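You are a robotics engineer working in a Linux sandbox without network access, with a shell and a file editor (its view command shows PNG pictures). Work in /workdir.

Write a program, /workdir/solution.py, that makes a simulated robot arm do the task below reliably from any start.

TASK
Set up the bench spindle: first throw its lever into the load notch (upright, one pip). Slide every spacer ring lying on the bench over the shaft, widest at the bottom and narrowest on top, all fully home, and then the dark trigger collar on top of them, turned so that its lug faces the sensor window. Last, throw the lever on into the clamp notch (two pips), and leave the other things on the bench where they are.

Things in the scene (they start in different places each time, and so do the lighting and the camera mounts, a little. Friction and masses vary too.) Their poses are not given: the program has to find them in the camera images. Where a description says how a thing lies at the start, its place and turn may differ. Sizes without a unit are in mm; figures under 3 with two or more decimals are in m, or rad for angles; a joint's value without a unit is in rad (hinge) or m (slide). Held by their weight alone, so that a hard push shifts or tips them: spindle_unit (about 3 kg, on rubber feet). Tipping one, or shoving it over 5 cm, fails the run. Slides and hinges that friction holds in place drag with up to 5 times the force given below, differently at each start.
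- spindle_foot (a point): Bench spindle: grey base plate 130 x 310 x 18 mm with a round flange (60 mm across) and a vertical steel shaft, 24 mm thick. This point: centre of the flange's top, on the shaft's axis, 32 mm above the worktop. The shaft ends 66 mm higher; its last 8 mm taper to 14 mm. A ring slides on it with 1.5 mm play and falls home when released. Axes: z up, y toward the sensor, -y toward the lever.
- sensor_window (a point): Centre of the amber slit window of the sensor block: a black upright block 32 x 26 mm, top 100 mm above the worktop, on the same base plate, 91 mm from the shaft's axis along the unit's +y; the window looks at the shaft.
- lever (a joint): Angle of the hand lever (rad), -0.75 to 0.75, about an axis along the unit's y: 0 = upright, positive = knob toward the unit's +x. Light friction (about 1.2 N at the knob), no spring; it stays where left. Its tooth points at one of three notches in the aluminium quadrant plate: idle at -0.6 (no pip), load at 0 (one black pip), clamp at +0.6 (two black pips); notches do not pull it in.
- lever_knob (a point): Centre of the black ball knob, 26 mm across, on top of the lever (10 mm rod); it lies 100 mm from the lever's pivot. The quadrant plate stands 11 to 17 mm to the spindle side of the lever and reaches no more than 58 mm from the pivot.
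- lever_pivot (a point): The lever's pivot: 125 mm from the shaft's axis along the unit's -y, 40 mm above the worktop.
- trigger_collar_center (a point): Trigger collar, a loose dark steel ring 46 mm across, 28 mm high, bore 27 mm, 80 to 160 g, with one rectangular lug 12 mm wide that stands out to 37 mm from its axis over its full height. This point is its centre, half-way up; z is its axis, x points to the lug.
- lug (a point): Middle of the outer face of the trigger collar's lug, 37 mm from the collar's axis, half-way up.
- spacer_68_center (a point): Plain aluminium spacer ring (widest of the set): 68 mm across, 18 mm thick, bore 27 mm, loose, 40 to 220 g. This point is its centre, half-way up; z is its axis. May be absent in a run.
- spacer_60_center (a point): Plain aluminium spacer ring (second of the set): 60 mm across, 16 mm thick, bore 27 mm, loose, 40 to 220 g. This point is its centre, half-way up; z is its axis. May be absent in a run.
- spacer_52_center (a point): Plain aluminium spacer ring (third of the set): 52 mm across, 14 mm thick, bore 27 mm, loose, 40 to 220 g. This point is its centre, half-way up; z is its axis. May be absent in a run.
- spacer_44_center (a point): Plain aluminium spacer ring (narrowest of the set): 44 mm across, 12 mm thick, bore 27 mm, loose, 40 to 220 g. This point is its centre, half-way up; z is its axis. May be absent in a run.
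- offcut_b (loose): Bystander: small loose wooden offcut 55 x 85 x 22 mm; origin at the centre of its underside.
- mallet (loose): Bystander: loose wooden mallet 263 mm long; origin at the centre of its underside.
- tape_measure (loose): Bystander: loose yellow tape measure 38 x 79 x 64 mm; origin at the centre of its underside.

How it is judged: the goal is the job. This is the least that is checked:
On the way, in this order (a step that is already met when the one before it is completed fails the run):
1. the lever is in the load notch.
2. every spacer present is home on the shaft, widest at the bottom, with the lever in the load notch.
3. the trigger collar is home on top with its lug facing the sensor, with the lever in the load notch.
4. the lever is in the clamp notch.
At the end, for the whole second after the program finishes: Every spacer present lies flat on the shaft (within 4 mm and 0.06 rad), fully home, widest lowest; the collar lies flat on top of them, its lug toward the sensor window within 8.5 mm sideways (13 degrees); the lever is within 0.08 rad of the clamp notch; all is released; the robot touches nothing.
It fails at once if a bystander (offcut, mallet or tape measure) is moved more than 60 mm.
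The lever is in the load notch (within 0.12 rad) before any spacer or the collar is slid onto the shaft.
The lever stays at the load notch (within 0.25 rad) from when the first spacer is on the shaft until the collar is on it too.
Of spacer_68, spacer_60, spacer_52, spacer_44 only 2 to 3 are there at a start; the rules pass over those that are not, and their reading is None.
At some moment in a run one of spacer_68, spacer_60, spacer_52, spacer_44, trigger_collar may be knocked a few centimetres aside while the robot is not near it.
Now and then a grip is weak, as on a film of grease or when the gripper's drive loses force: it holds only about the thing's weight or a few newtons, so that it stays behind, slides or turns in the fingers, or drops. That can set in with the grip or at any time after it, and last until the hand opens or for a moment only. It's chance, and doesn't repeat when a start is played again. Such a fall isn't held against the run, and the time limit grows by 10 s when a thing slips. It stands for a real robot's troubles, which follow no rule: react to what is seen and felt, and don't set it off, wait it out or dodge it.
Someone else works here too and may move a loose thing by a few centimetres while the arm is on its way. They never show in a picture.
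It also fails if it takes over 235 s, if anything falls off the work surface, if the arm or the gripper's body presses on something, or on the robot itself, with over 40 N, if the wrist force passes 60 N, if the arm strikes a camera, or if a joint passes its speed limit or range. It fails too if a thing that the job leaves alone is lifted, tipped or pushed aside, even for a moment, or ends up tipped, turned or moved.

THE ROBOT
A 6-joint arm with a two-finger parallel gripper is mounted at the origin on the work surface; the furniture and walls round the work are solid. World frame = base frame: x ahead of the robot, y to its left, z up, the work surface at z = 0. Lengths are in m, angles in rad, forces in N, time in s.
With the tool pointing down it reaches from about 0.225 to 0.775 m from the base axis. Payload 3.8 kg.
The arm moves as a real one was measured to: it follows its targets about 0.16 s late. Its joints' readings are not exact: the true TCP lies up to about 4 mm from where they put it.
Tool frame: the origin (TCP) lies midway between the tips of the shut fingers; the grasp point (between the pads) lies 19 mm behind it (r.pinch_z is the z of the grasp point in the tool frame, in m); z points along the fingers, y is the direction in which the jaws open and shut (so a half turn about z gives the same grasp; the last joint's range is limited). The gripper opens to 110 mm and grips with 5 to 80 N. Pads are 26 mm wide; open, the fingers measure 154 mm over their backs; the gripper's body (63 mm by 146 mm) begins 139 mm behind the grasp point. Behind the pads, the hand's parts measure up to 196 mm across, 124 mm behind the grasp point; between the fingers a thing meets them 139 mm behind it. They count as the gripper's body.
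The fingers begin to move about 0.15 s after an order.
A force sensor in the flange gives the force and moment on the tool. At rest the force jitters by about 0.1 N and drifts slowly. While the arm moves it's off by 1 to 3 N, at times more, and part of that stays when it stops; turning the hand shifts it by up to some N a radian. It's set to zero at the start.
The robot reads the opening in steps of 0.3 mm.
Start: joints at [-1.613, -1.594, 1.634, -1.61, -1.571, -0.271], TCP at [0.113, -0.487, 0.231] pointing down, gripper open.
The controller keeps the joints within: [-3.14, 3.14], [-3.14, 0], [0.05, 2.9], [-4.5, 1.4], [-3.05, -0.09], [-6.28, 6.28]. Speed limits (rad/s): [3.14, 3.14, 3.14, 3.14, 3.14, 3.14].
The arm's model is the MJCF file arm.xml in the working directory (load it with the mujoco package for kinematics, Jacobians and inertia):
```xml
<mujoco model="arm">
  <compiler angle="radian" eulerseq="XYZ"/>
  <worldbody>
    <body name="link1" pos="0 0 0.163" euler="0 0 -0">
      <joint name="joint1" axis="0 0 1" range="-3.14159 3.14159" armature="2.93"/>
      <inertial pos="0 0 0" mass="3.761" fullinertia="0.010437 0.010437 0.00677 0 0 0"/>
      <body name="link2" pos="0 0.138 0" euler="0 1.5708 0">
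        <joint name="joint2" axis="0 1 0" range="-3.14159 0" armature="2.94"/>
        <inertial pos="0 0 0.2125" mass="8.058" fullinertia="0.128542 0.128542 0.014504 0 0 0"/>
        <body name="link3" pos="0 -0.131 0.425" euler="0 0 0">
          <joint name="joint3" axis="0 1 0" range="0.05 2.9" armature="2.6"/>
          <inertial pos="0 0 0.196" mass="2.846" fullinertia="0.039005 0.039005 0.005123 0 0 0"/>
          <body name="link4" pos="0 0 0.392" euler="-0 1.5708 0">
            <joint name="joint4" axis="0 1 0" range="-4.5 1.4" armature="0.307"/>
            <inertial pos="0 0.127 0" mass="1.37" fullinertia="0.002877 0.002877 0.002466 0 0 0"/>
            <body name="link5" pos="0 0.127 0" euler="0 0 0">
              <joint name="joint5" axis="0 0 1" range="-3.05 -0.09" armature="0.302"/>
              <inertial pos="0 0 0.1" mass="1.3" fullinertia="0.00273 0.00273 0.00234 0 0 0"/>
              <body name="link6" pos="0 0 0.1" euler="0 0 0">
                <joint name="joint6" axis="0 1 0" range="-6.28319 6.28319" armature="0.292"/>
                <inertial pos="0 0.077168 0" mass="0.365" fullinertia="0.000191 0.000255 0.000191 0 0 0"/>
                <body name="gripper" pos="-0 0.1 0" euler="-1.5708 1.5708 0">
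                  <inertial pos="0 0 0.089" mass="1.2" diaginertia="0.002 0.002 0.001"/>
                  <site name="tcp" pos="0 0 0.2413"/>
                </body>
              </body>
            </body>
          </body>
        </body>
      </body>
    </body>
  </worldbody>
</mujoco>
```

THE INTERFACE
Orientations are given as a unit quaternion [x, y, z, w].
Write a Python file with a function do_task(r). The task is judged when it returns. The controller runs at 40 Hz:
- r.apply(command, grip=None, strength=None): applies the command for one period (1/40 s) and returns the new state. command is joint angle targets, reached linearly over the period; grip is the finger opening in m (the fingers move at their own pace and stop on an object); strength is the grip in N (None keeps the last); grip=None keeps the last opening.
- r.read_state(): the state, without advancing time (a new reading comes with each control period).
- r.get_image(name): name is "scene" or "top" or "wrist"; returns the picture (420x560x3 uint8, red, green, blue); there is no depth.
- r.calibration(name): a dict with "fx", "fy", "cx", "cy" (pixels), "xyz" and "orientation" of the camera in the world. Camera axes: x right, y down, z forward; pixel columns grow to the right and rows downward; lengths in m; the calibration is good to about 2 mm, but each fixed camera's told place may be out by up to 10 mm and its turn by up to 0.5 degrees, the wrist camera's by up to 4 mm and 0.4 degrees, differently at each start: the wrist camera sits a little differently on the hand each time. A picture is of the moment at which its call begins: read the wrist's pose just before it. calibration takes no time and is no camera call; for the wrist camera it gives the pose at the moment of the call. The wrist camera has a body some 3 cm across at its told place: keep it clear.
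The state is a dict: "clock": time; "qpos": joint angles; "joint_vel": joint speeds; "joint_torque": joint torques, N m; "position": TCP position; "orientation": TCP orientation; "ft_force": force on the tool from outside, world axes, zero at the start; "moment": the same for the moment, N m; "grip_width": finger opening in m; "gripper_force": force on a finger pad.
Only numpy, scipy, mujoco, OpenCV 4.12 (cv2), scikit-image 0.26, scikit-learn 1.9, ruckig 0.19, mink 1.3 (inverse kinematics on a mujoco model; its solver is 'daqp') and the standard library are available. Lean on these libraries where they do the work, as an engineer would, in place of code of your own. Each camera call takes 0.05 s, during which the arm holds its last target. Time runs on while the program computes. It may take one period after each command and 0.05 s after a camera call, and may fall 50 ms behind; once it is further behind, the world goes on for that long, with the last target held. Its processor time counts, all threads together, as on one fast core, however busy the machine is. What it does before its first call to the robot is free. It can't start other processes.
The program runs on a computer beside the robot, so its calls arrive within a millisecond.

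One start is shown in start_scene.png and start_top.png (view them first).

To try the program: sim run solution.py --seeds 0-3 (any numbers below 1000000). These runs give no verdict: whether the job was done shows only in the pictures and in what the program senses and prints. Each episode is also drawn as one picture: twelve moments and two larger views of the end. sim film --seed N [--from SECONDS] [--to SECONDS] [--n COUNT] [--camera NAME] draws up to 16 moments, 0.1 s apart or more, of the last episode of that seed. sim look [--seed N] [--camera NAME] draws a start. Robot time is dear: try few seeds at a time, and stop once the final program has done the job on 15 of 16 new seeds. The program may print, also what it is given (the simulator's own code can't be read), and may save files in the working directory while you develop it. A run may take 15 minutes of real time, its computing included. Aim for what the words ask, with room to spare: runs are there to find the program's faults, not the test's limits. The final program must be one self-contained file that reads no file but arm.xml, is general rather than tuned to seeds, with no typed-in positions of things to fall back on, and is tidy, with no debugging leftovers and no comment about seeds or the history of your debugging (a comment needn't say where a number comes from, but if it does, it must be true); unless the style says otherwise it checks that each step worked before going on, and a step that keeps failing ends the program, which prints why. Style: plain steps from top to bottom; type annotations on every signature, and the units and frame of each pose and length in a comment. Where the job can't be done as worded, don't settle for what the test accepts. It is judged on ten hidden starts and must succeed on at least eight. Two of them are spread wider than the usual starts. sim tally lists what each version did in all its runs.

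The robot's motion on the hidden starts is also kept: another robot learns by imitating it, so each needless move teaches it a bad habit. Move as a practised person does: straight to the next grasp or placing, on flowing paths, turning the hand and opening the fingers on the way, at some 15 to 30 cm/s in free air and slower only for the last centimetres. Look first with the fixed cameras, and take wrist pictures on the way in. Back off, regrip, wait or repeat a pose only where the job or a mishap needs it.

View /workdir/start_scene.png

View /workdir/start_top.png

```bash
cd /workdir; ls -la; sim --help; sim run --help; sim look --help; sim film --help; nproc; python3 -V
```

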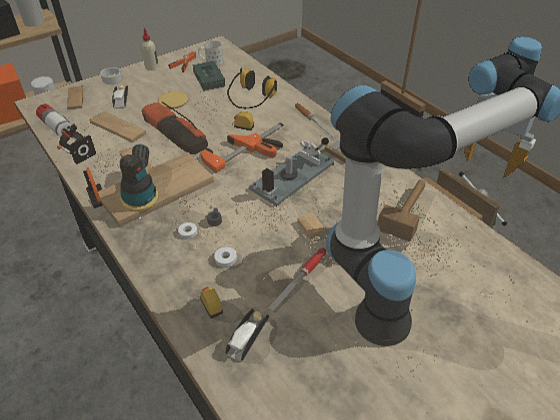

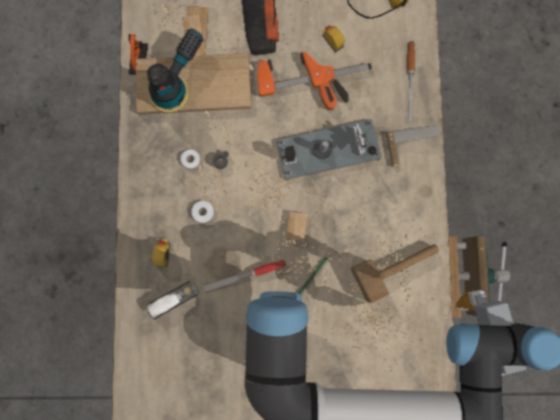

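```text
total 684
drwxr-xr-x  3 agent agent   4096 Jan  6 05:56 .
drwxr-xr-x 23 root  root    4096 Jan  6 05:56 ..
-rw-r--r--  1 agent agent   1907 Jan  1  1970 arm.xml
drwxr-xr-x  2 agent agent   4096 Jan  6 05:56 pics
-rw-r--r--  1 agent agent 411291 Jan  1  1970 start_scene.png
-rw-r--r--  1 agent agent 268713 Jan  1  1970 start_top.png
usage: sim [-h] {run,look,film,tally} ...

positional arguments:
  {run,look,film,tally}

options:
  -h, --help            show this help message and exit
usage: sim run [-h] [--seeds SEEDS] [--film] program

positional arguments:
  program

options:
  -h, --help     show this help message and exit
  --seeds SEEDS
  --film
usage: sim look [-h] [--seed SEED] [--camera CAMERA]

options:
  -h, --help       show this help message and exit
  --seed SEED
  --camera CAMERA
usage: sim film [-h] [--seed SEED] [--from START] [--to STOP] [--n N]
                [--camera CAMERA]

options:
  -h, --help       show this help message and exit
  --seed SEED
  --from START
  --to STOP
  --n N
  --camera CAMERA
4
Python 3.13.15
```

```bash
cd /workdir; for s in 0 1 2 3; do sim look --seed $s; done; sim look --seed 0 --camera wrist; ls pics; sim tally
```

```text
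picture: /workdir/pics/look_1.png
picture: /workdir/pics/look_2.png
picture: /workdir/pics/look_3.png
picture: /workdir/pics/look_4.png
picture: /workdir/pics/look_5.png
look_1.png
look_2.png
look_3.png
look_4.png
look_5.png
no runs yet
```

```bash
cd /workdir; python3 -c "
import cv2
for i in range(1,6): print(cv2.imread(f'pics/look_{i}.png').shape)"
```

View /workdir/pics/look_2.png

View /workdir/pics/look_5.png

```text
(420, 560, 3)
(420, 560, 3)
(420, 560, 3)
(420, 560, 3)
(420, 560, 3)
```

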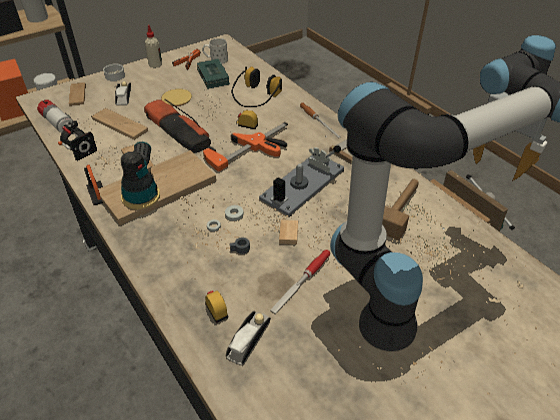

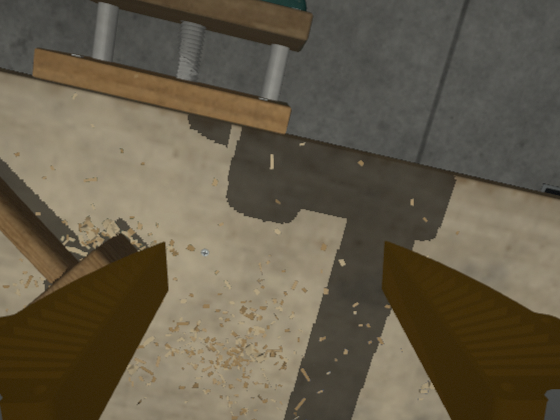

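```bash
cd /workdir; mkdir -p dev data; cat > dev/probe.py <<'E'
import numpy as np, pickle, os, time
def do_task(r):
    d={'state':r.read_state(),'pinch':r.pinch_z}
    for n in ('top','scene','wrist'):
        d[n]=(r.calibration(n), r.get_image(n))
    d['top2']=r.get_image('top')
    k=f"data/probe_{time.time():.3f}.pkl"
    pickle.dump(d,open(k,'wb'))
    print(k)
    print(d['state'],d['pinch'])
    for n in ('top','scene','wrist'): print(n,d[n][0])
E
time sim run dev/probe.py --seeds 0-1; ls data pics
```

```text
seed 0: ran (1.56 s, 0.06 s of it while the program computed)
  peaks (forces smoothed over 0.04 s; joint_speed as a share of its limit): {'wrist_N': 0.03, 'joint_speed': 0.0}
  printed:
    data/probe_1799215728.000.pkl
    {'clock': 0.0, 'qpos': array([-1.613328, -1.59432 ,  1.633848, -1.610292, -1.5708  , -0.271368]), 'joint_vel': array([ 6.66473910e-04, -3.44015573e-04, -1.52972706e-03, -7.40079899e-04,
           -1.37657017e-03, -9.65828763e-05]), 'joint_torque': array([ 1.99918371e-02, -2.34174399e+01, -2.45533723e+01, -2.83251787e+00,
            6.48428709e-04,  9.69575331e-03]), 'position': array([ 0.11339683, -0.48694799,  0.23108824]), 'orientation': array([ 6.21753834e-01,  7.83212723e-01,  1.19955092e-05, -1.09880064e-05]), 'ft_force': array([0., 0., 0.]), 'moment': array([-8.19186494e-05, -1.15262157e-03,  6.97232773e-04]), 'gripper_force': 0.0, 'grip_width': 0.11054399999999999} -0.0189
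    top {'fx': 511.88079172512033, 'fy': 511.88079172512033, 'cx': 267.747355764474, 'cy': 210.4181525202564, 'xyz': array([0.26169944, 0.02509644, 1.58559089]), 'orientation': array([-0.70574103,  0.70581658, -0.04382149,  0.04280452])}
    scene {'fx': 542.1431700331548, 'fy': 542.1431700331548, 'cx': 283.59457917512503, 'cy': 207.0107020842207, 'xyz': array([-0.54239484,  0.67754832,  1.21517274]), 'orientation': array([-0.40552662,  0.82529398, -0.34730992,  0.18388536])}
    wrist {'fx': 459.0484508729448, 'fy': 459.0484508729448, 'cx': 278.10442256089976, 'cy': 209.80718378099195, 'xyz': array([ 0.13045784, -0.57029096,  0.45264092]), 'orientation': array([-0.11318021,  0.98528233,  0.12729057, -0.01435533])}
seed 1: ran (1.62 s, 0.12 s of it while the program computed)
  peaks (forces smoothed over 0.04 s; joint_speed as a share of its limit): {'wrist_N': 0.03, 'joint_speed': 0.0}
  printed:
    data/probe_1799215728.354.pkl
    {'clock': 0.0, 'qpos': array([-1.613292, -1.594284,  1.6338  , -1.610316, -1.570788, -0.271284]), 'joint_vel': array([-0.00018048,  0.00025303, -0.00134909, -0.00028132,  0.00098023,
            0.00097207]), 'joint_torque': array([ 2.52595106e-02, -2.34492935e+01, -2.45413496e+01, -2.82891041e+00,
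            2.74913204e-02,  2.26001127e-02]), 'position': array([ 0.11341727, -0.48697183,  0.2310969 ]), 'orientation': array([6.21772631e-01, 7.83197801e-01, 9.62185098e-07, 4.44760465e-06]), 'ft_force': array([0., 0., 0.]), 'moment': array([0.01335954, 0.00890585, 0.00503402]), 'gripper_force': 0.0, 'grip_width': 0.11054399999999999} -0.0189
    top {'fx': 511.88079172512033, 'fy': 511.88079172512033, 'cx': 267.747355764474, 'cy': 210.4181525202564, 'xyz': array([0.25652856, 0.01591578, 1.57793116]), 'orientation': array([-0.69944569,  0.71289189, -0.03640629,  0.03514918])}
    scene {'fx': 542.1431700331548, 'fy': 542.1431700331548, 'cx': 283.59457917512503, 'cy': 207.0107020842207, 'xyz': array([-0.52449328,  0.69710155,  1.21401104]), 'orientation': array([-0.4246315 ,  0.81404952, -0.34964049,  0.18644837])}
    wrist {'fx': 459.0484508729448, 'fy': 459.0484508729448, 'cx': 278.10442256089976, 'cy': 209.80718378099195, 'xyz': array([ 0.13045685, -0.57029107,  0.45264276]), 'orientation': array([-0.11318018,  0.98528233,  0.12729058, -0.01435538])}
2 run
data:
probe_1799215728.000.pkl
probe_1799215728.354.pkl

pics:
look_1.png
look_2.png
look_3.png
look_4.png
look_5.png

real	0m39.262s
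user	0m0.041s
sys	0m0.029s
```

```bash
cd /workdir; time sim run dev/probe.py --seeds 2-15 | grep -E "^seed|data/"; i=0; ls data; cat > dev/v.py <<'E'
import pickle,glob,cv2,numpy as np
fs=sorted(glob.glob('data/probe_*'))
t=[];s=[]
for f in fs:
    d=pickle.load(open(f,'rb'))
    t.append(cv2.resize(d['top'][1][80:330,110:450,::-1],None,fx=1.4,fy=1.4,interpolation=cv2.INTER_CUBIC))
    s.append(cv2.resize(d['scene'][1][110:330,140:440,::-1],None,fx=1.6,fy=1.6,interpolation=cv2.INTER_CUBIC))
for n,a in(('t',t),('s',s)):
    cv2.imwrite(f'pics/{n}.png',np.vstack([np.hstack(a[i:i+4]) for i in range(0,16,4)]))
E
python3 dev/v.py
```

View /workdir/pics/t.png

View /workdir/pics/s.png

```text
seed 2: ran (1.62 s, 0.12 s of it while the program computed)
    data/probe_1799215903.953.pkl
seed 3: ran (1.66 s, 0.16 s of it while the program computed)
    data/probe_1799215906.413.pkl
seed 4: ran (1.5 s)
    data/probe_1799215907.953.pkl
seed 5: ran (1.61 s, 0.11 s of it while the program computed)
    data/probe_1799215908.867.pkl
seed 6: ran (1.57 s, 0.07 s of it while the program computed)
    data/probe_1799215916.810.pkl
seed 7: ran (1.57 s, 0.07 s of it while the program computed)
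    data/probe_1799215932.574.pkl
seed 8: ran (1.57 s, 0.07 s of it while the program computed)
    data/probe_1799215939.412.pkl
seed 9: ran (1.5 s)
    data/probe_1799215939.659.pkl
seed 10: ran (1.5 s)
    data/probe_1799215939.993.pkl
seed 11: ran (1.6 s, 0.1 s of it while the program computed)
    data/probe_1799215945.676.pkl
seed 12: ran (1.62 s, 0.12 s of it while the program computed)
    data/probe_1799215952.932.pkl
seed 13: ran (1.5 s)
    data/probe_1799215957.157.pkl
seed 14: ran (1.59 s, 0.09 s of it while the program computed)
    data/probe_1799215955.660.pkl
seed 15: ran (1.5 s)
    data/probe_1799215959.882.pkl
probe_1799215728.000.pkl
probe_1799215728.354.pkl
probe_1799215903.953.pkl
probe_1799215906.413.pkl
probe_1799215907.953.pkl
probe_1799215908.867.pkl
probe_1799215916.810.pkl
probe_1799215932.574.pkl
probe_1799215939.412.pkl
probe_1799215939.659.pkl
probe_1799215939.993.pkl
probe_1799215945.676.pkl
probe_1799215952.932.pkl
probe_1799215955.660.pkl
probe_1799215957.157.pkl
probe_1799215959.882.pkl

real	2m4.003s
user	0m0.052s
sys	0m0.312s
```

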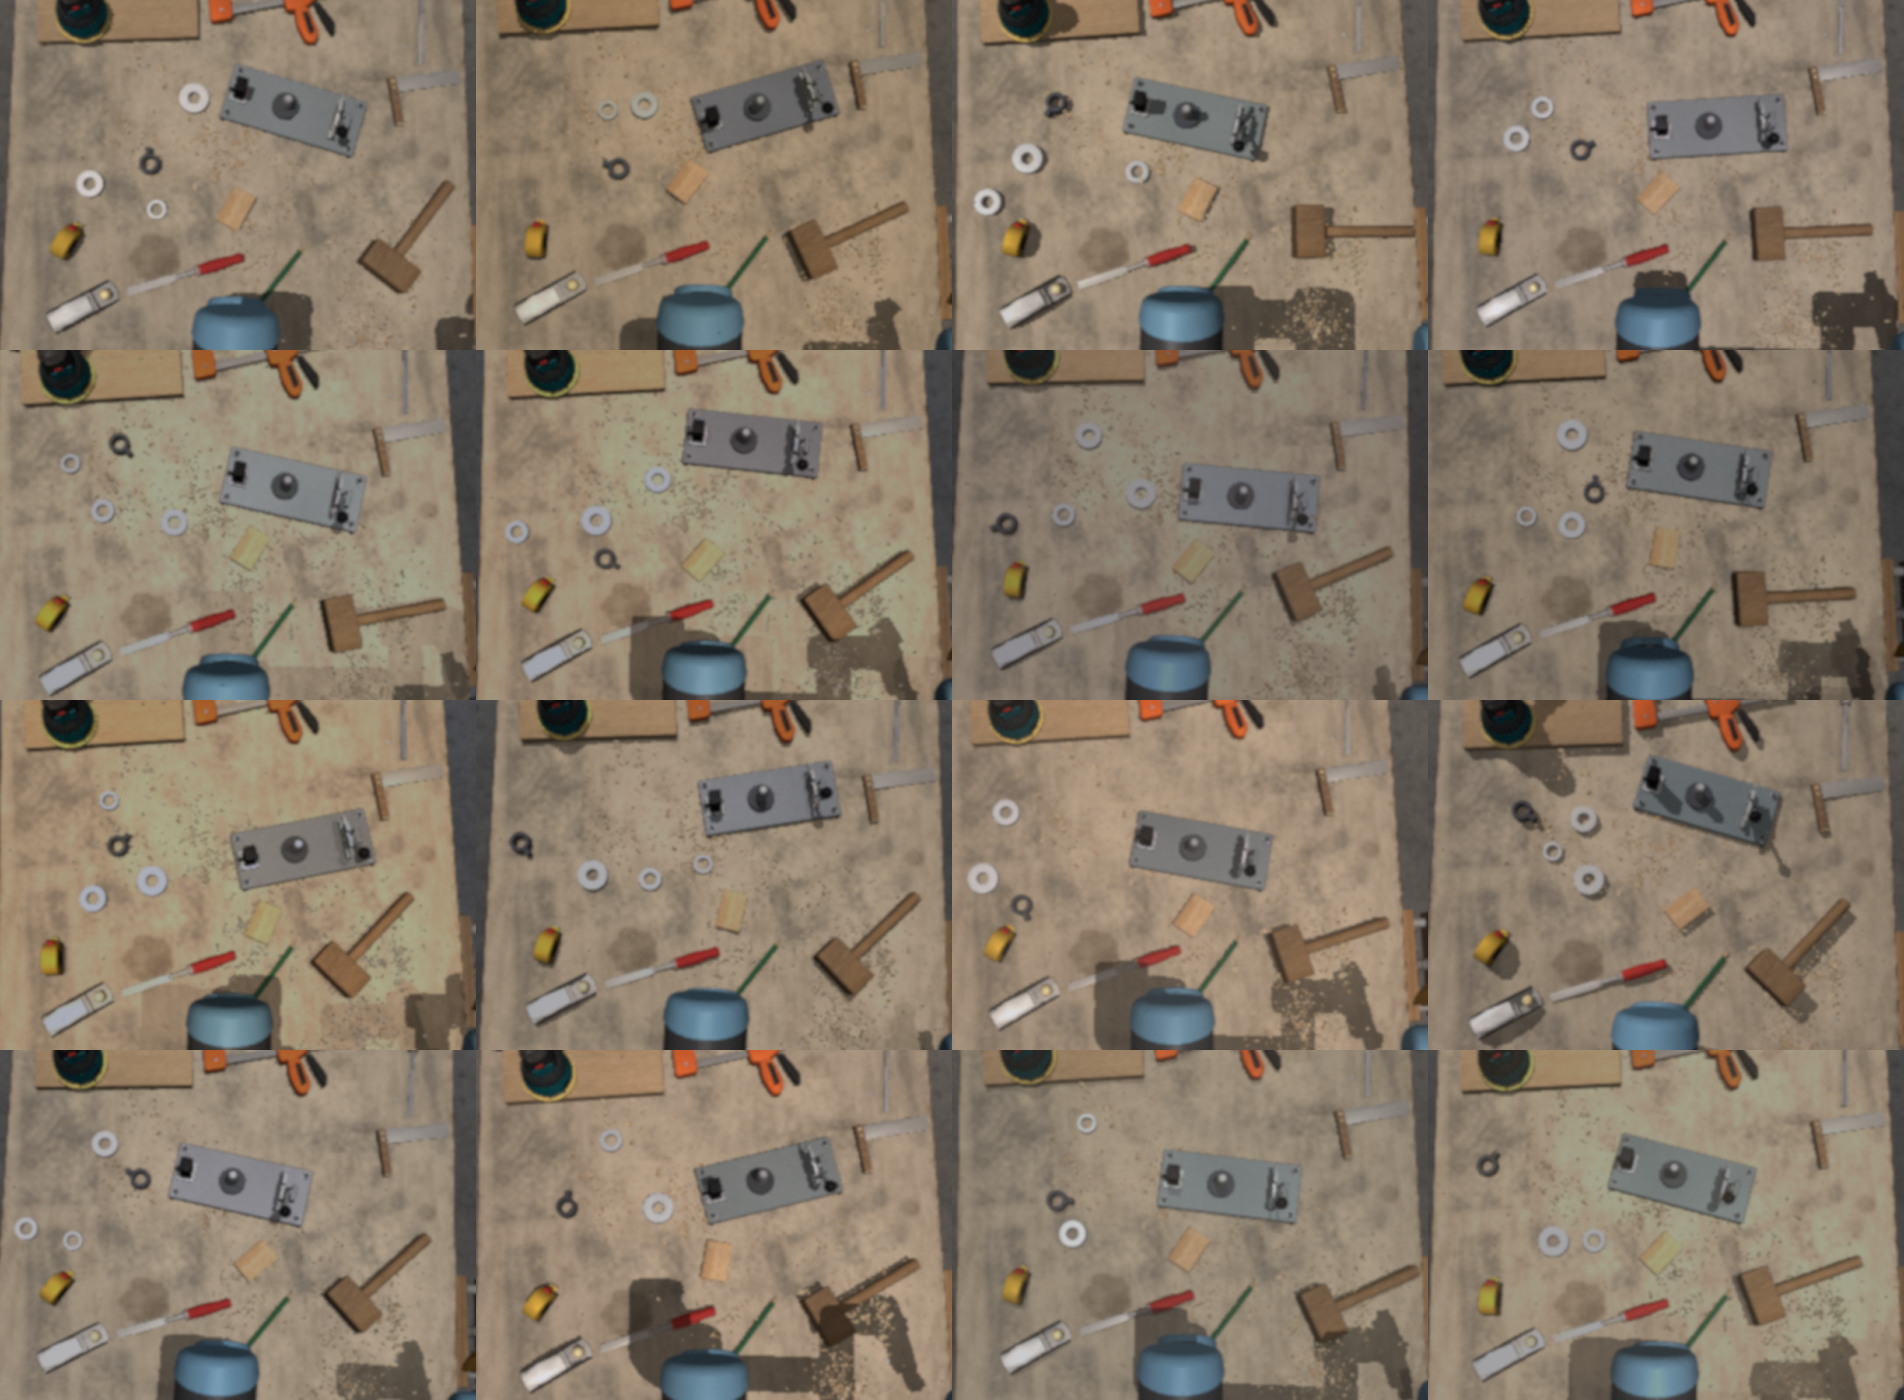

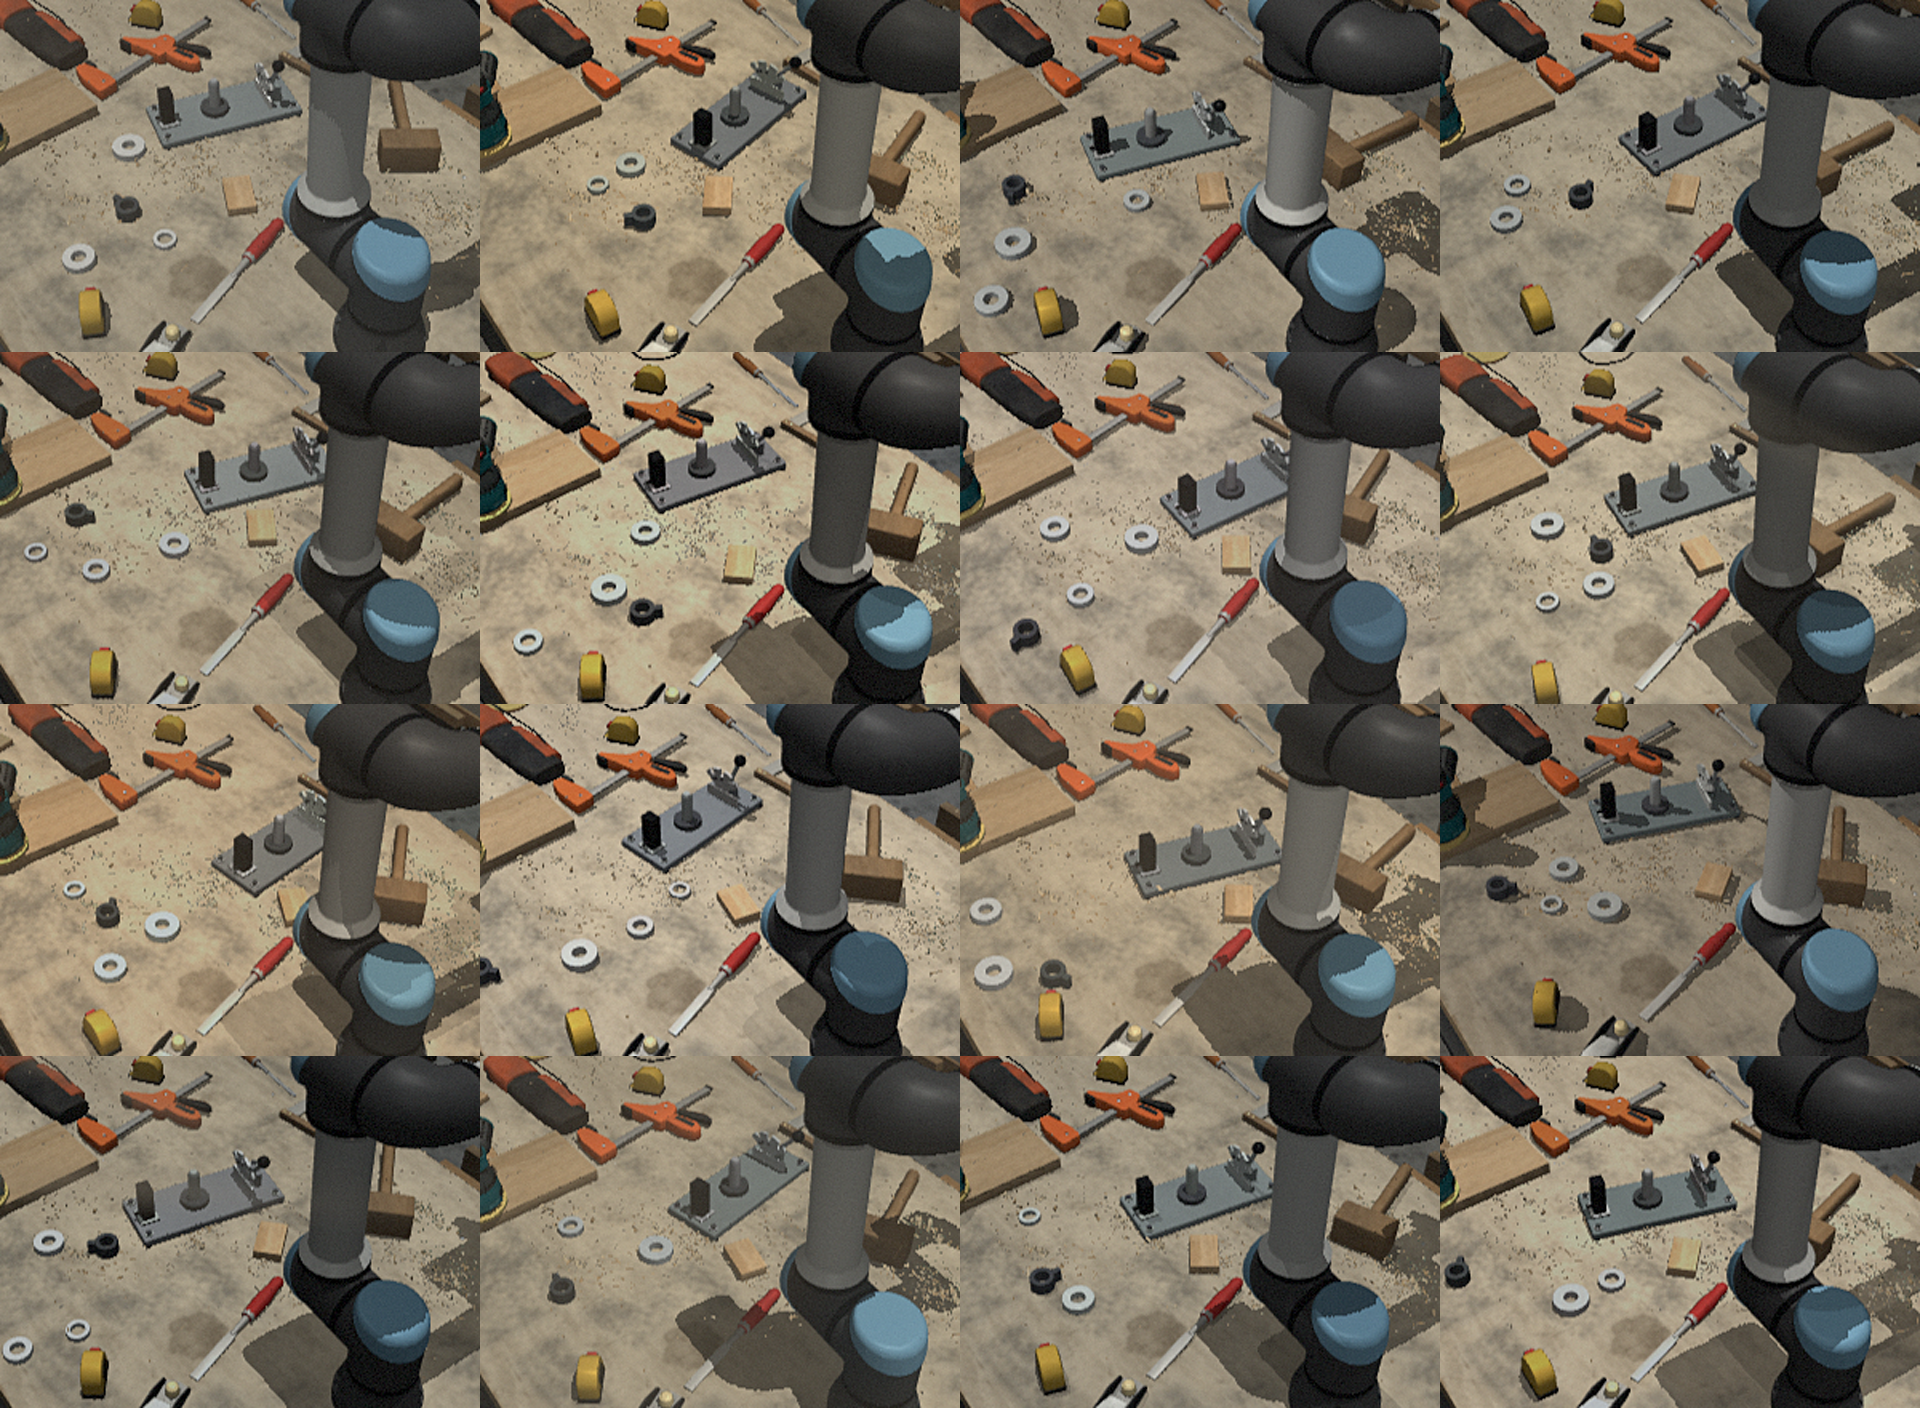

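```bash
cd /workdir; cat > dev/v2.py <<'E'
import pickle,glob,cv2,numpy as np
from scipy.spatial.transform import Rotation as Ro
fs=sorted(glob.glob('data/probe_*'))
d=pickle.load(open(fs[0],'rb'))
s=d['state'];c=d['wrist'][0]
Rt=Ro.from_quat(s['orientation']).as_matrix()
print(Rt, Rt.T@(c['xyz']-s['position']), Rt.T@Ro.from_quat(c['orientation']).as_matrix())
def rect(c,im,z,res=0.002):
    K=np.array([[c['fx'],0,c['cx']],[0,c['fy'],c['cy']],[0,0,1]]);R=Ro.from_quat(c['orientation']).as_matrix()
    A=np.array([[0,-res,0.85],[-res,0,0.55],[0,0,z]]);A[:,2]-=c['xyz']
    return cv2.warpPerspective(im,K@R.T@A,(480,360),flags=cv2.INTER_LINEAR|cv2.WARP_INVERSE_MAP)
rows=[]
for i in (1,6,11,15):
    d=pickle.load(open(fs[i],'rb'));row=[]
    for n in('top','scene'):
        a=rect(*d[n],0.016);f=a.astype(np.float32)+8
        g=np.log(f[...,2]/(0.5*f[...,0]+.5*f[...,1]));g-=np.median(g)
        row+=[a[...,::-1],cv2.cvtColor(np.clip(80+g*500,0,255).astype(np.uint8),cv2.COLOR_GRAY2BGR)]
    rows.append(np.hstack(row))
cv2.imwrite('pics/t.png',np.vstack(rows))
cv2.imwrite('pics/s.png',np.vstack([np.hstack([pickle.load(open(fs[i+j],'rb'))['wrist'][1][...,::-1] for j in range(3)]) for i in (0,3,9)]))
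E
python3 dev/v2.py
```

View /workdir/pics/t.png

View /workdir/pics/s.png

```text
[[-2.26844340e-01  9.73931027e-01 -2.29538510e-06]
 [ 9.73931027e-01  2.26844340e-01  3.24537411e-05]
 [ 3.21284005e-05  5.12640071e-06 -9.99999999e-01]] [-0.08503338 -0.00228849 -0.22155542] [[ 1.65073418e-04  9.67190378e-01  2.54052644e-01]
 [-9.99999851e-01  2.74691115e-05  5.45184381e-04]
 [ 5.20318487e-04 -2.54052696e-01  9.67190238e-01]]
```

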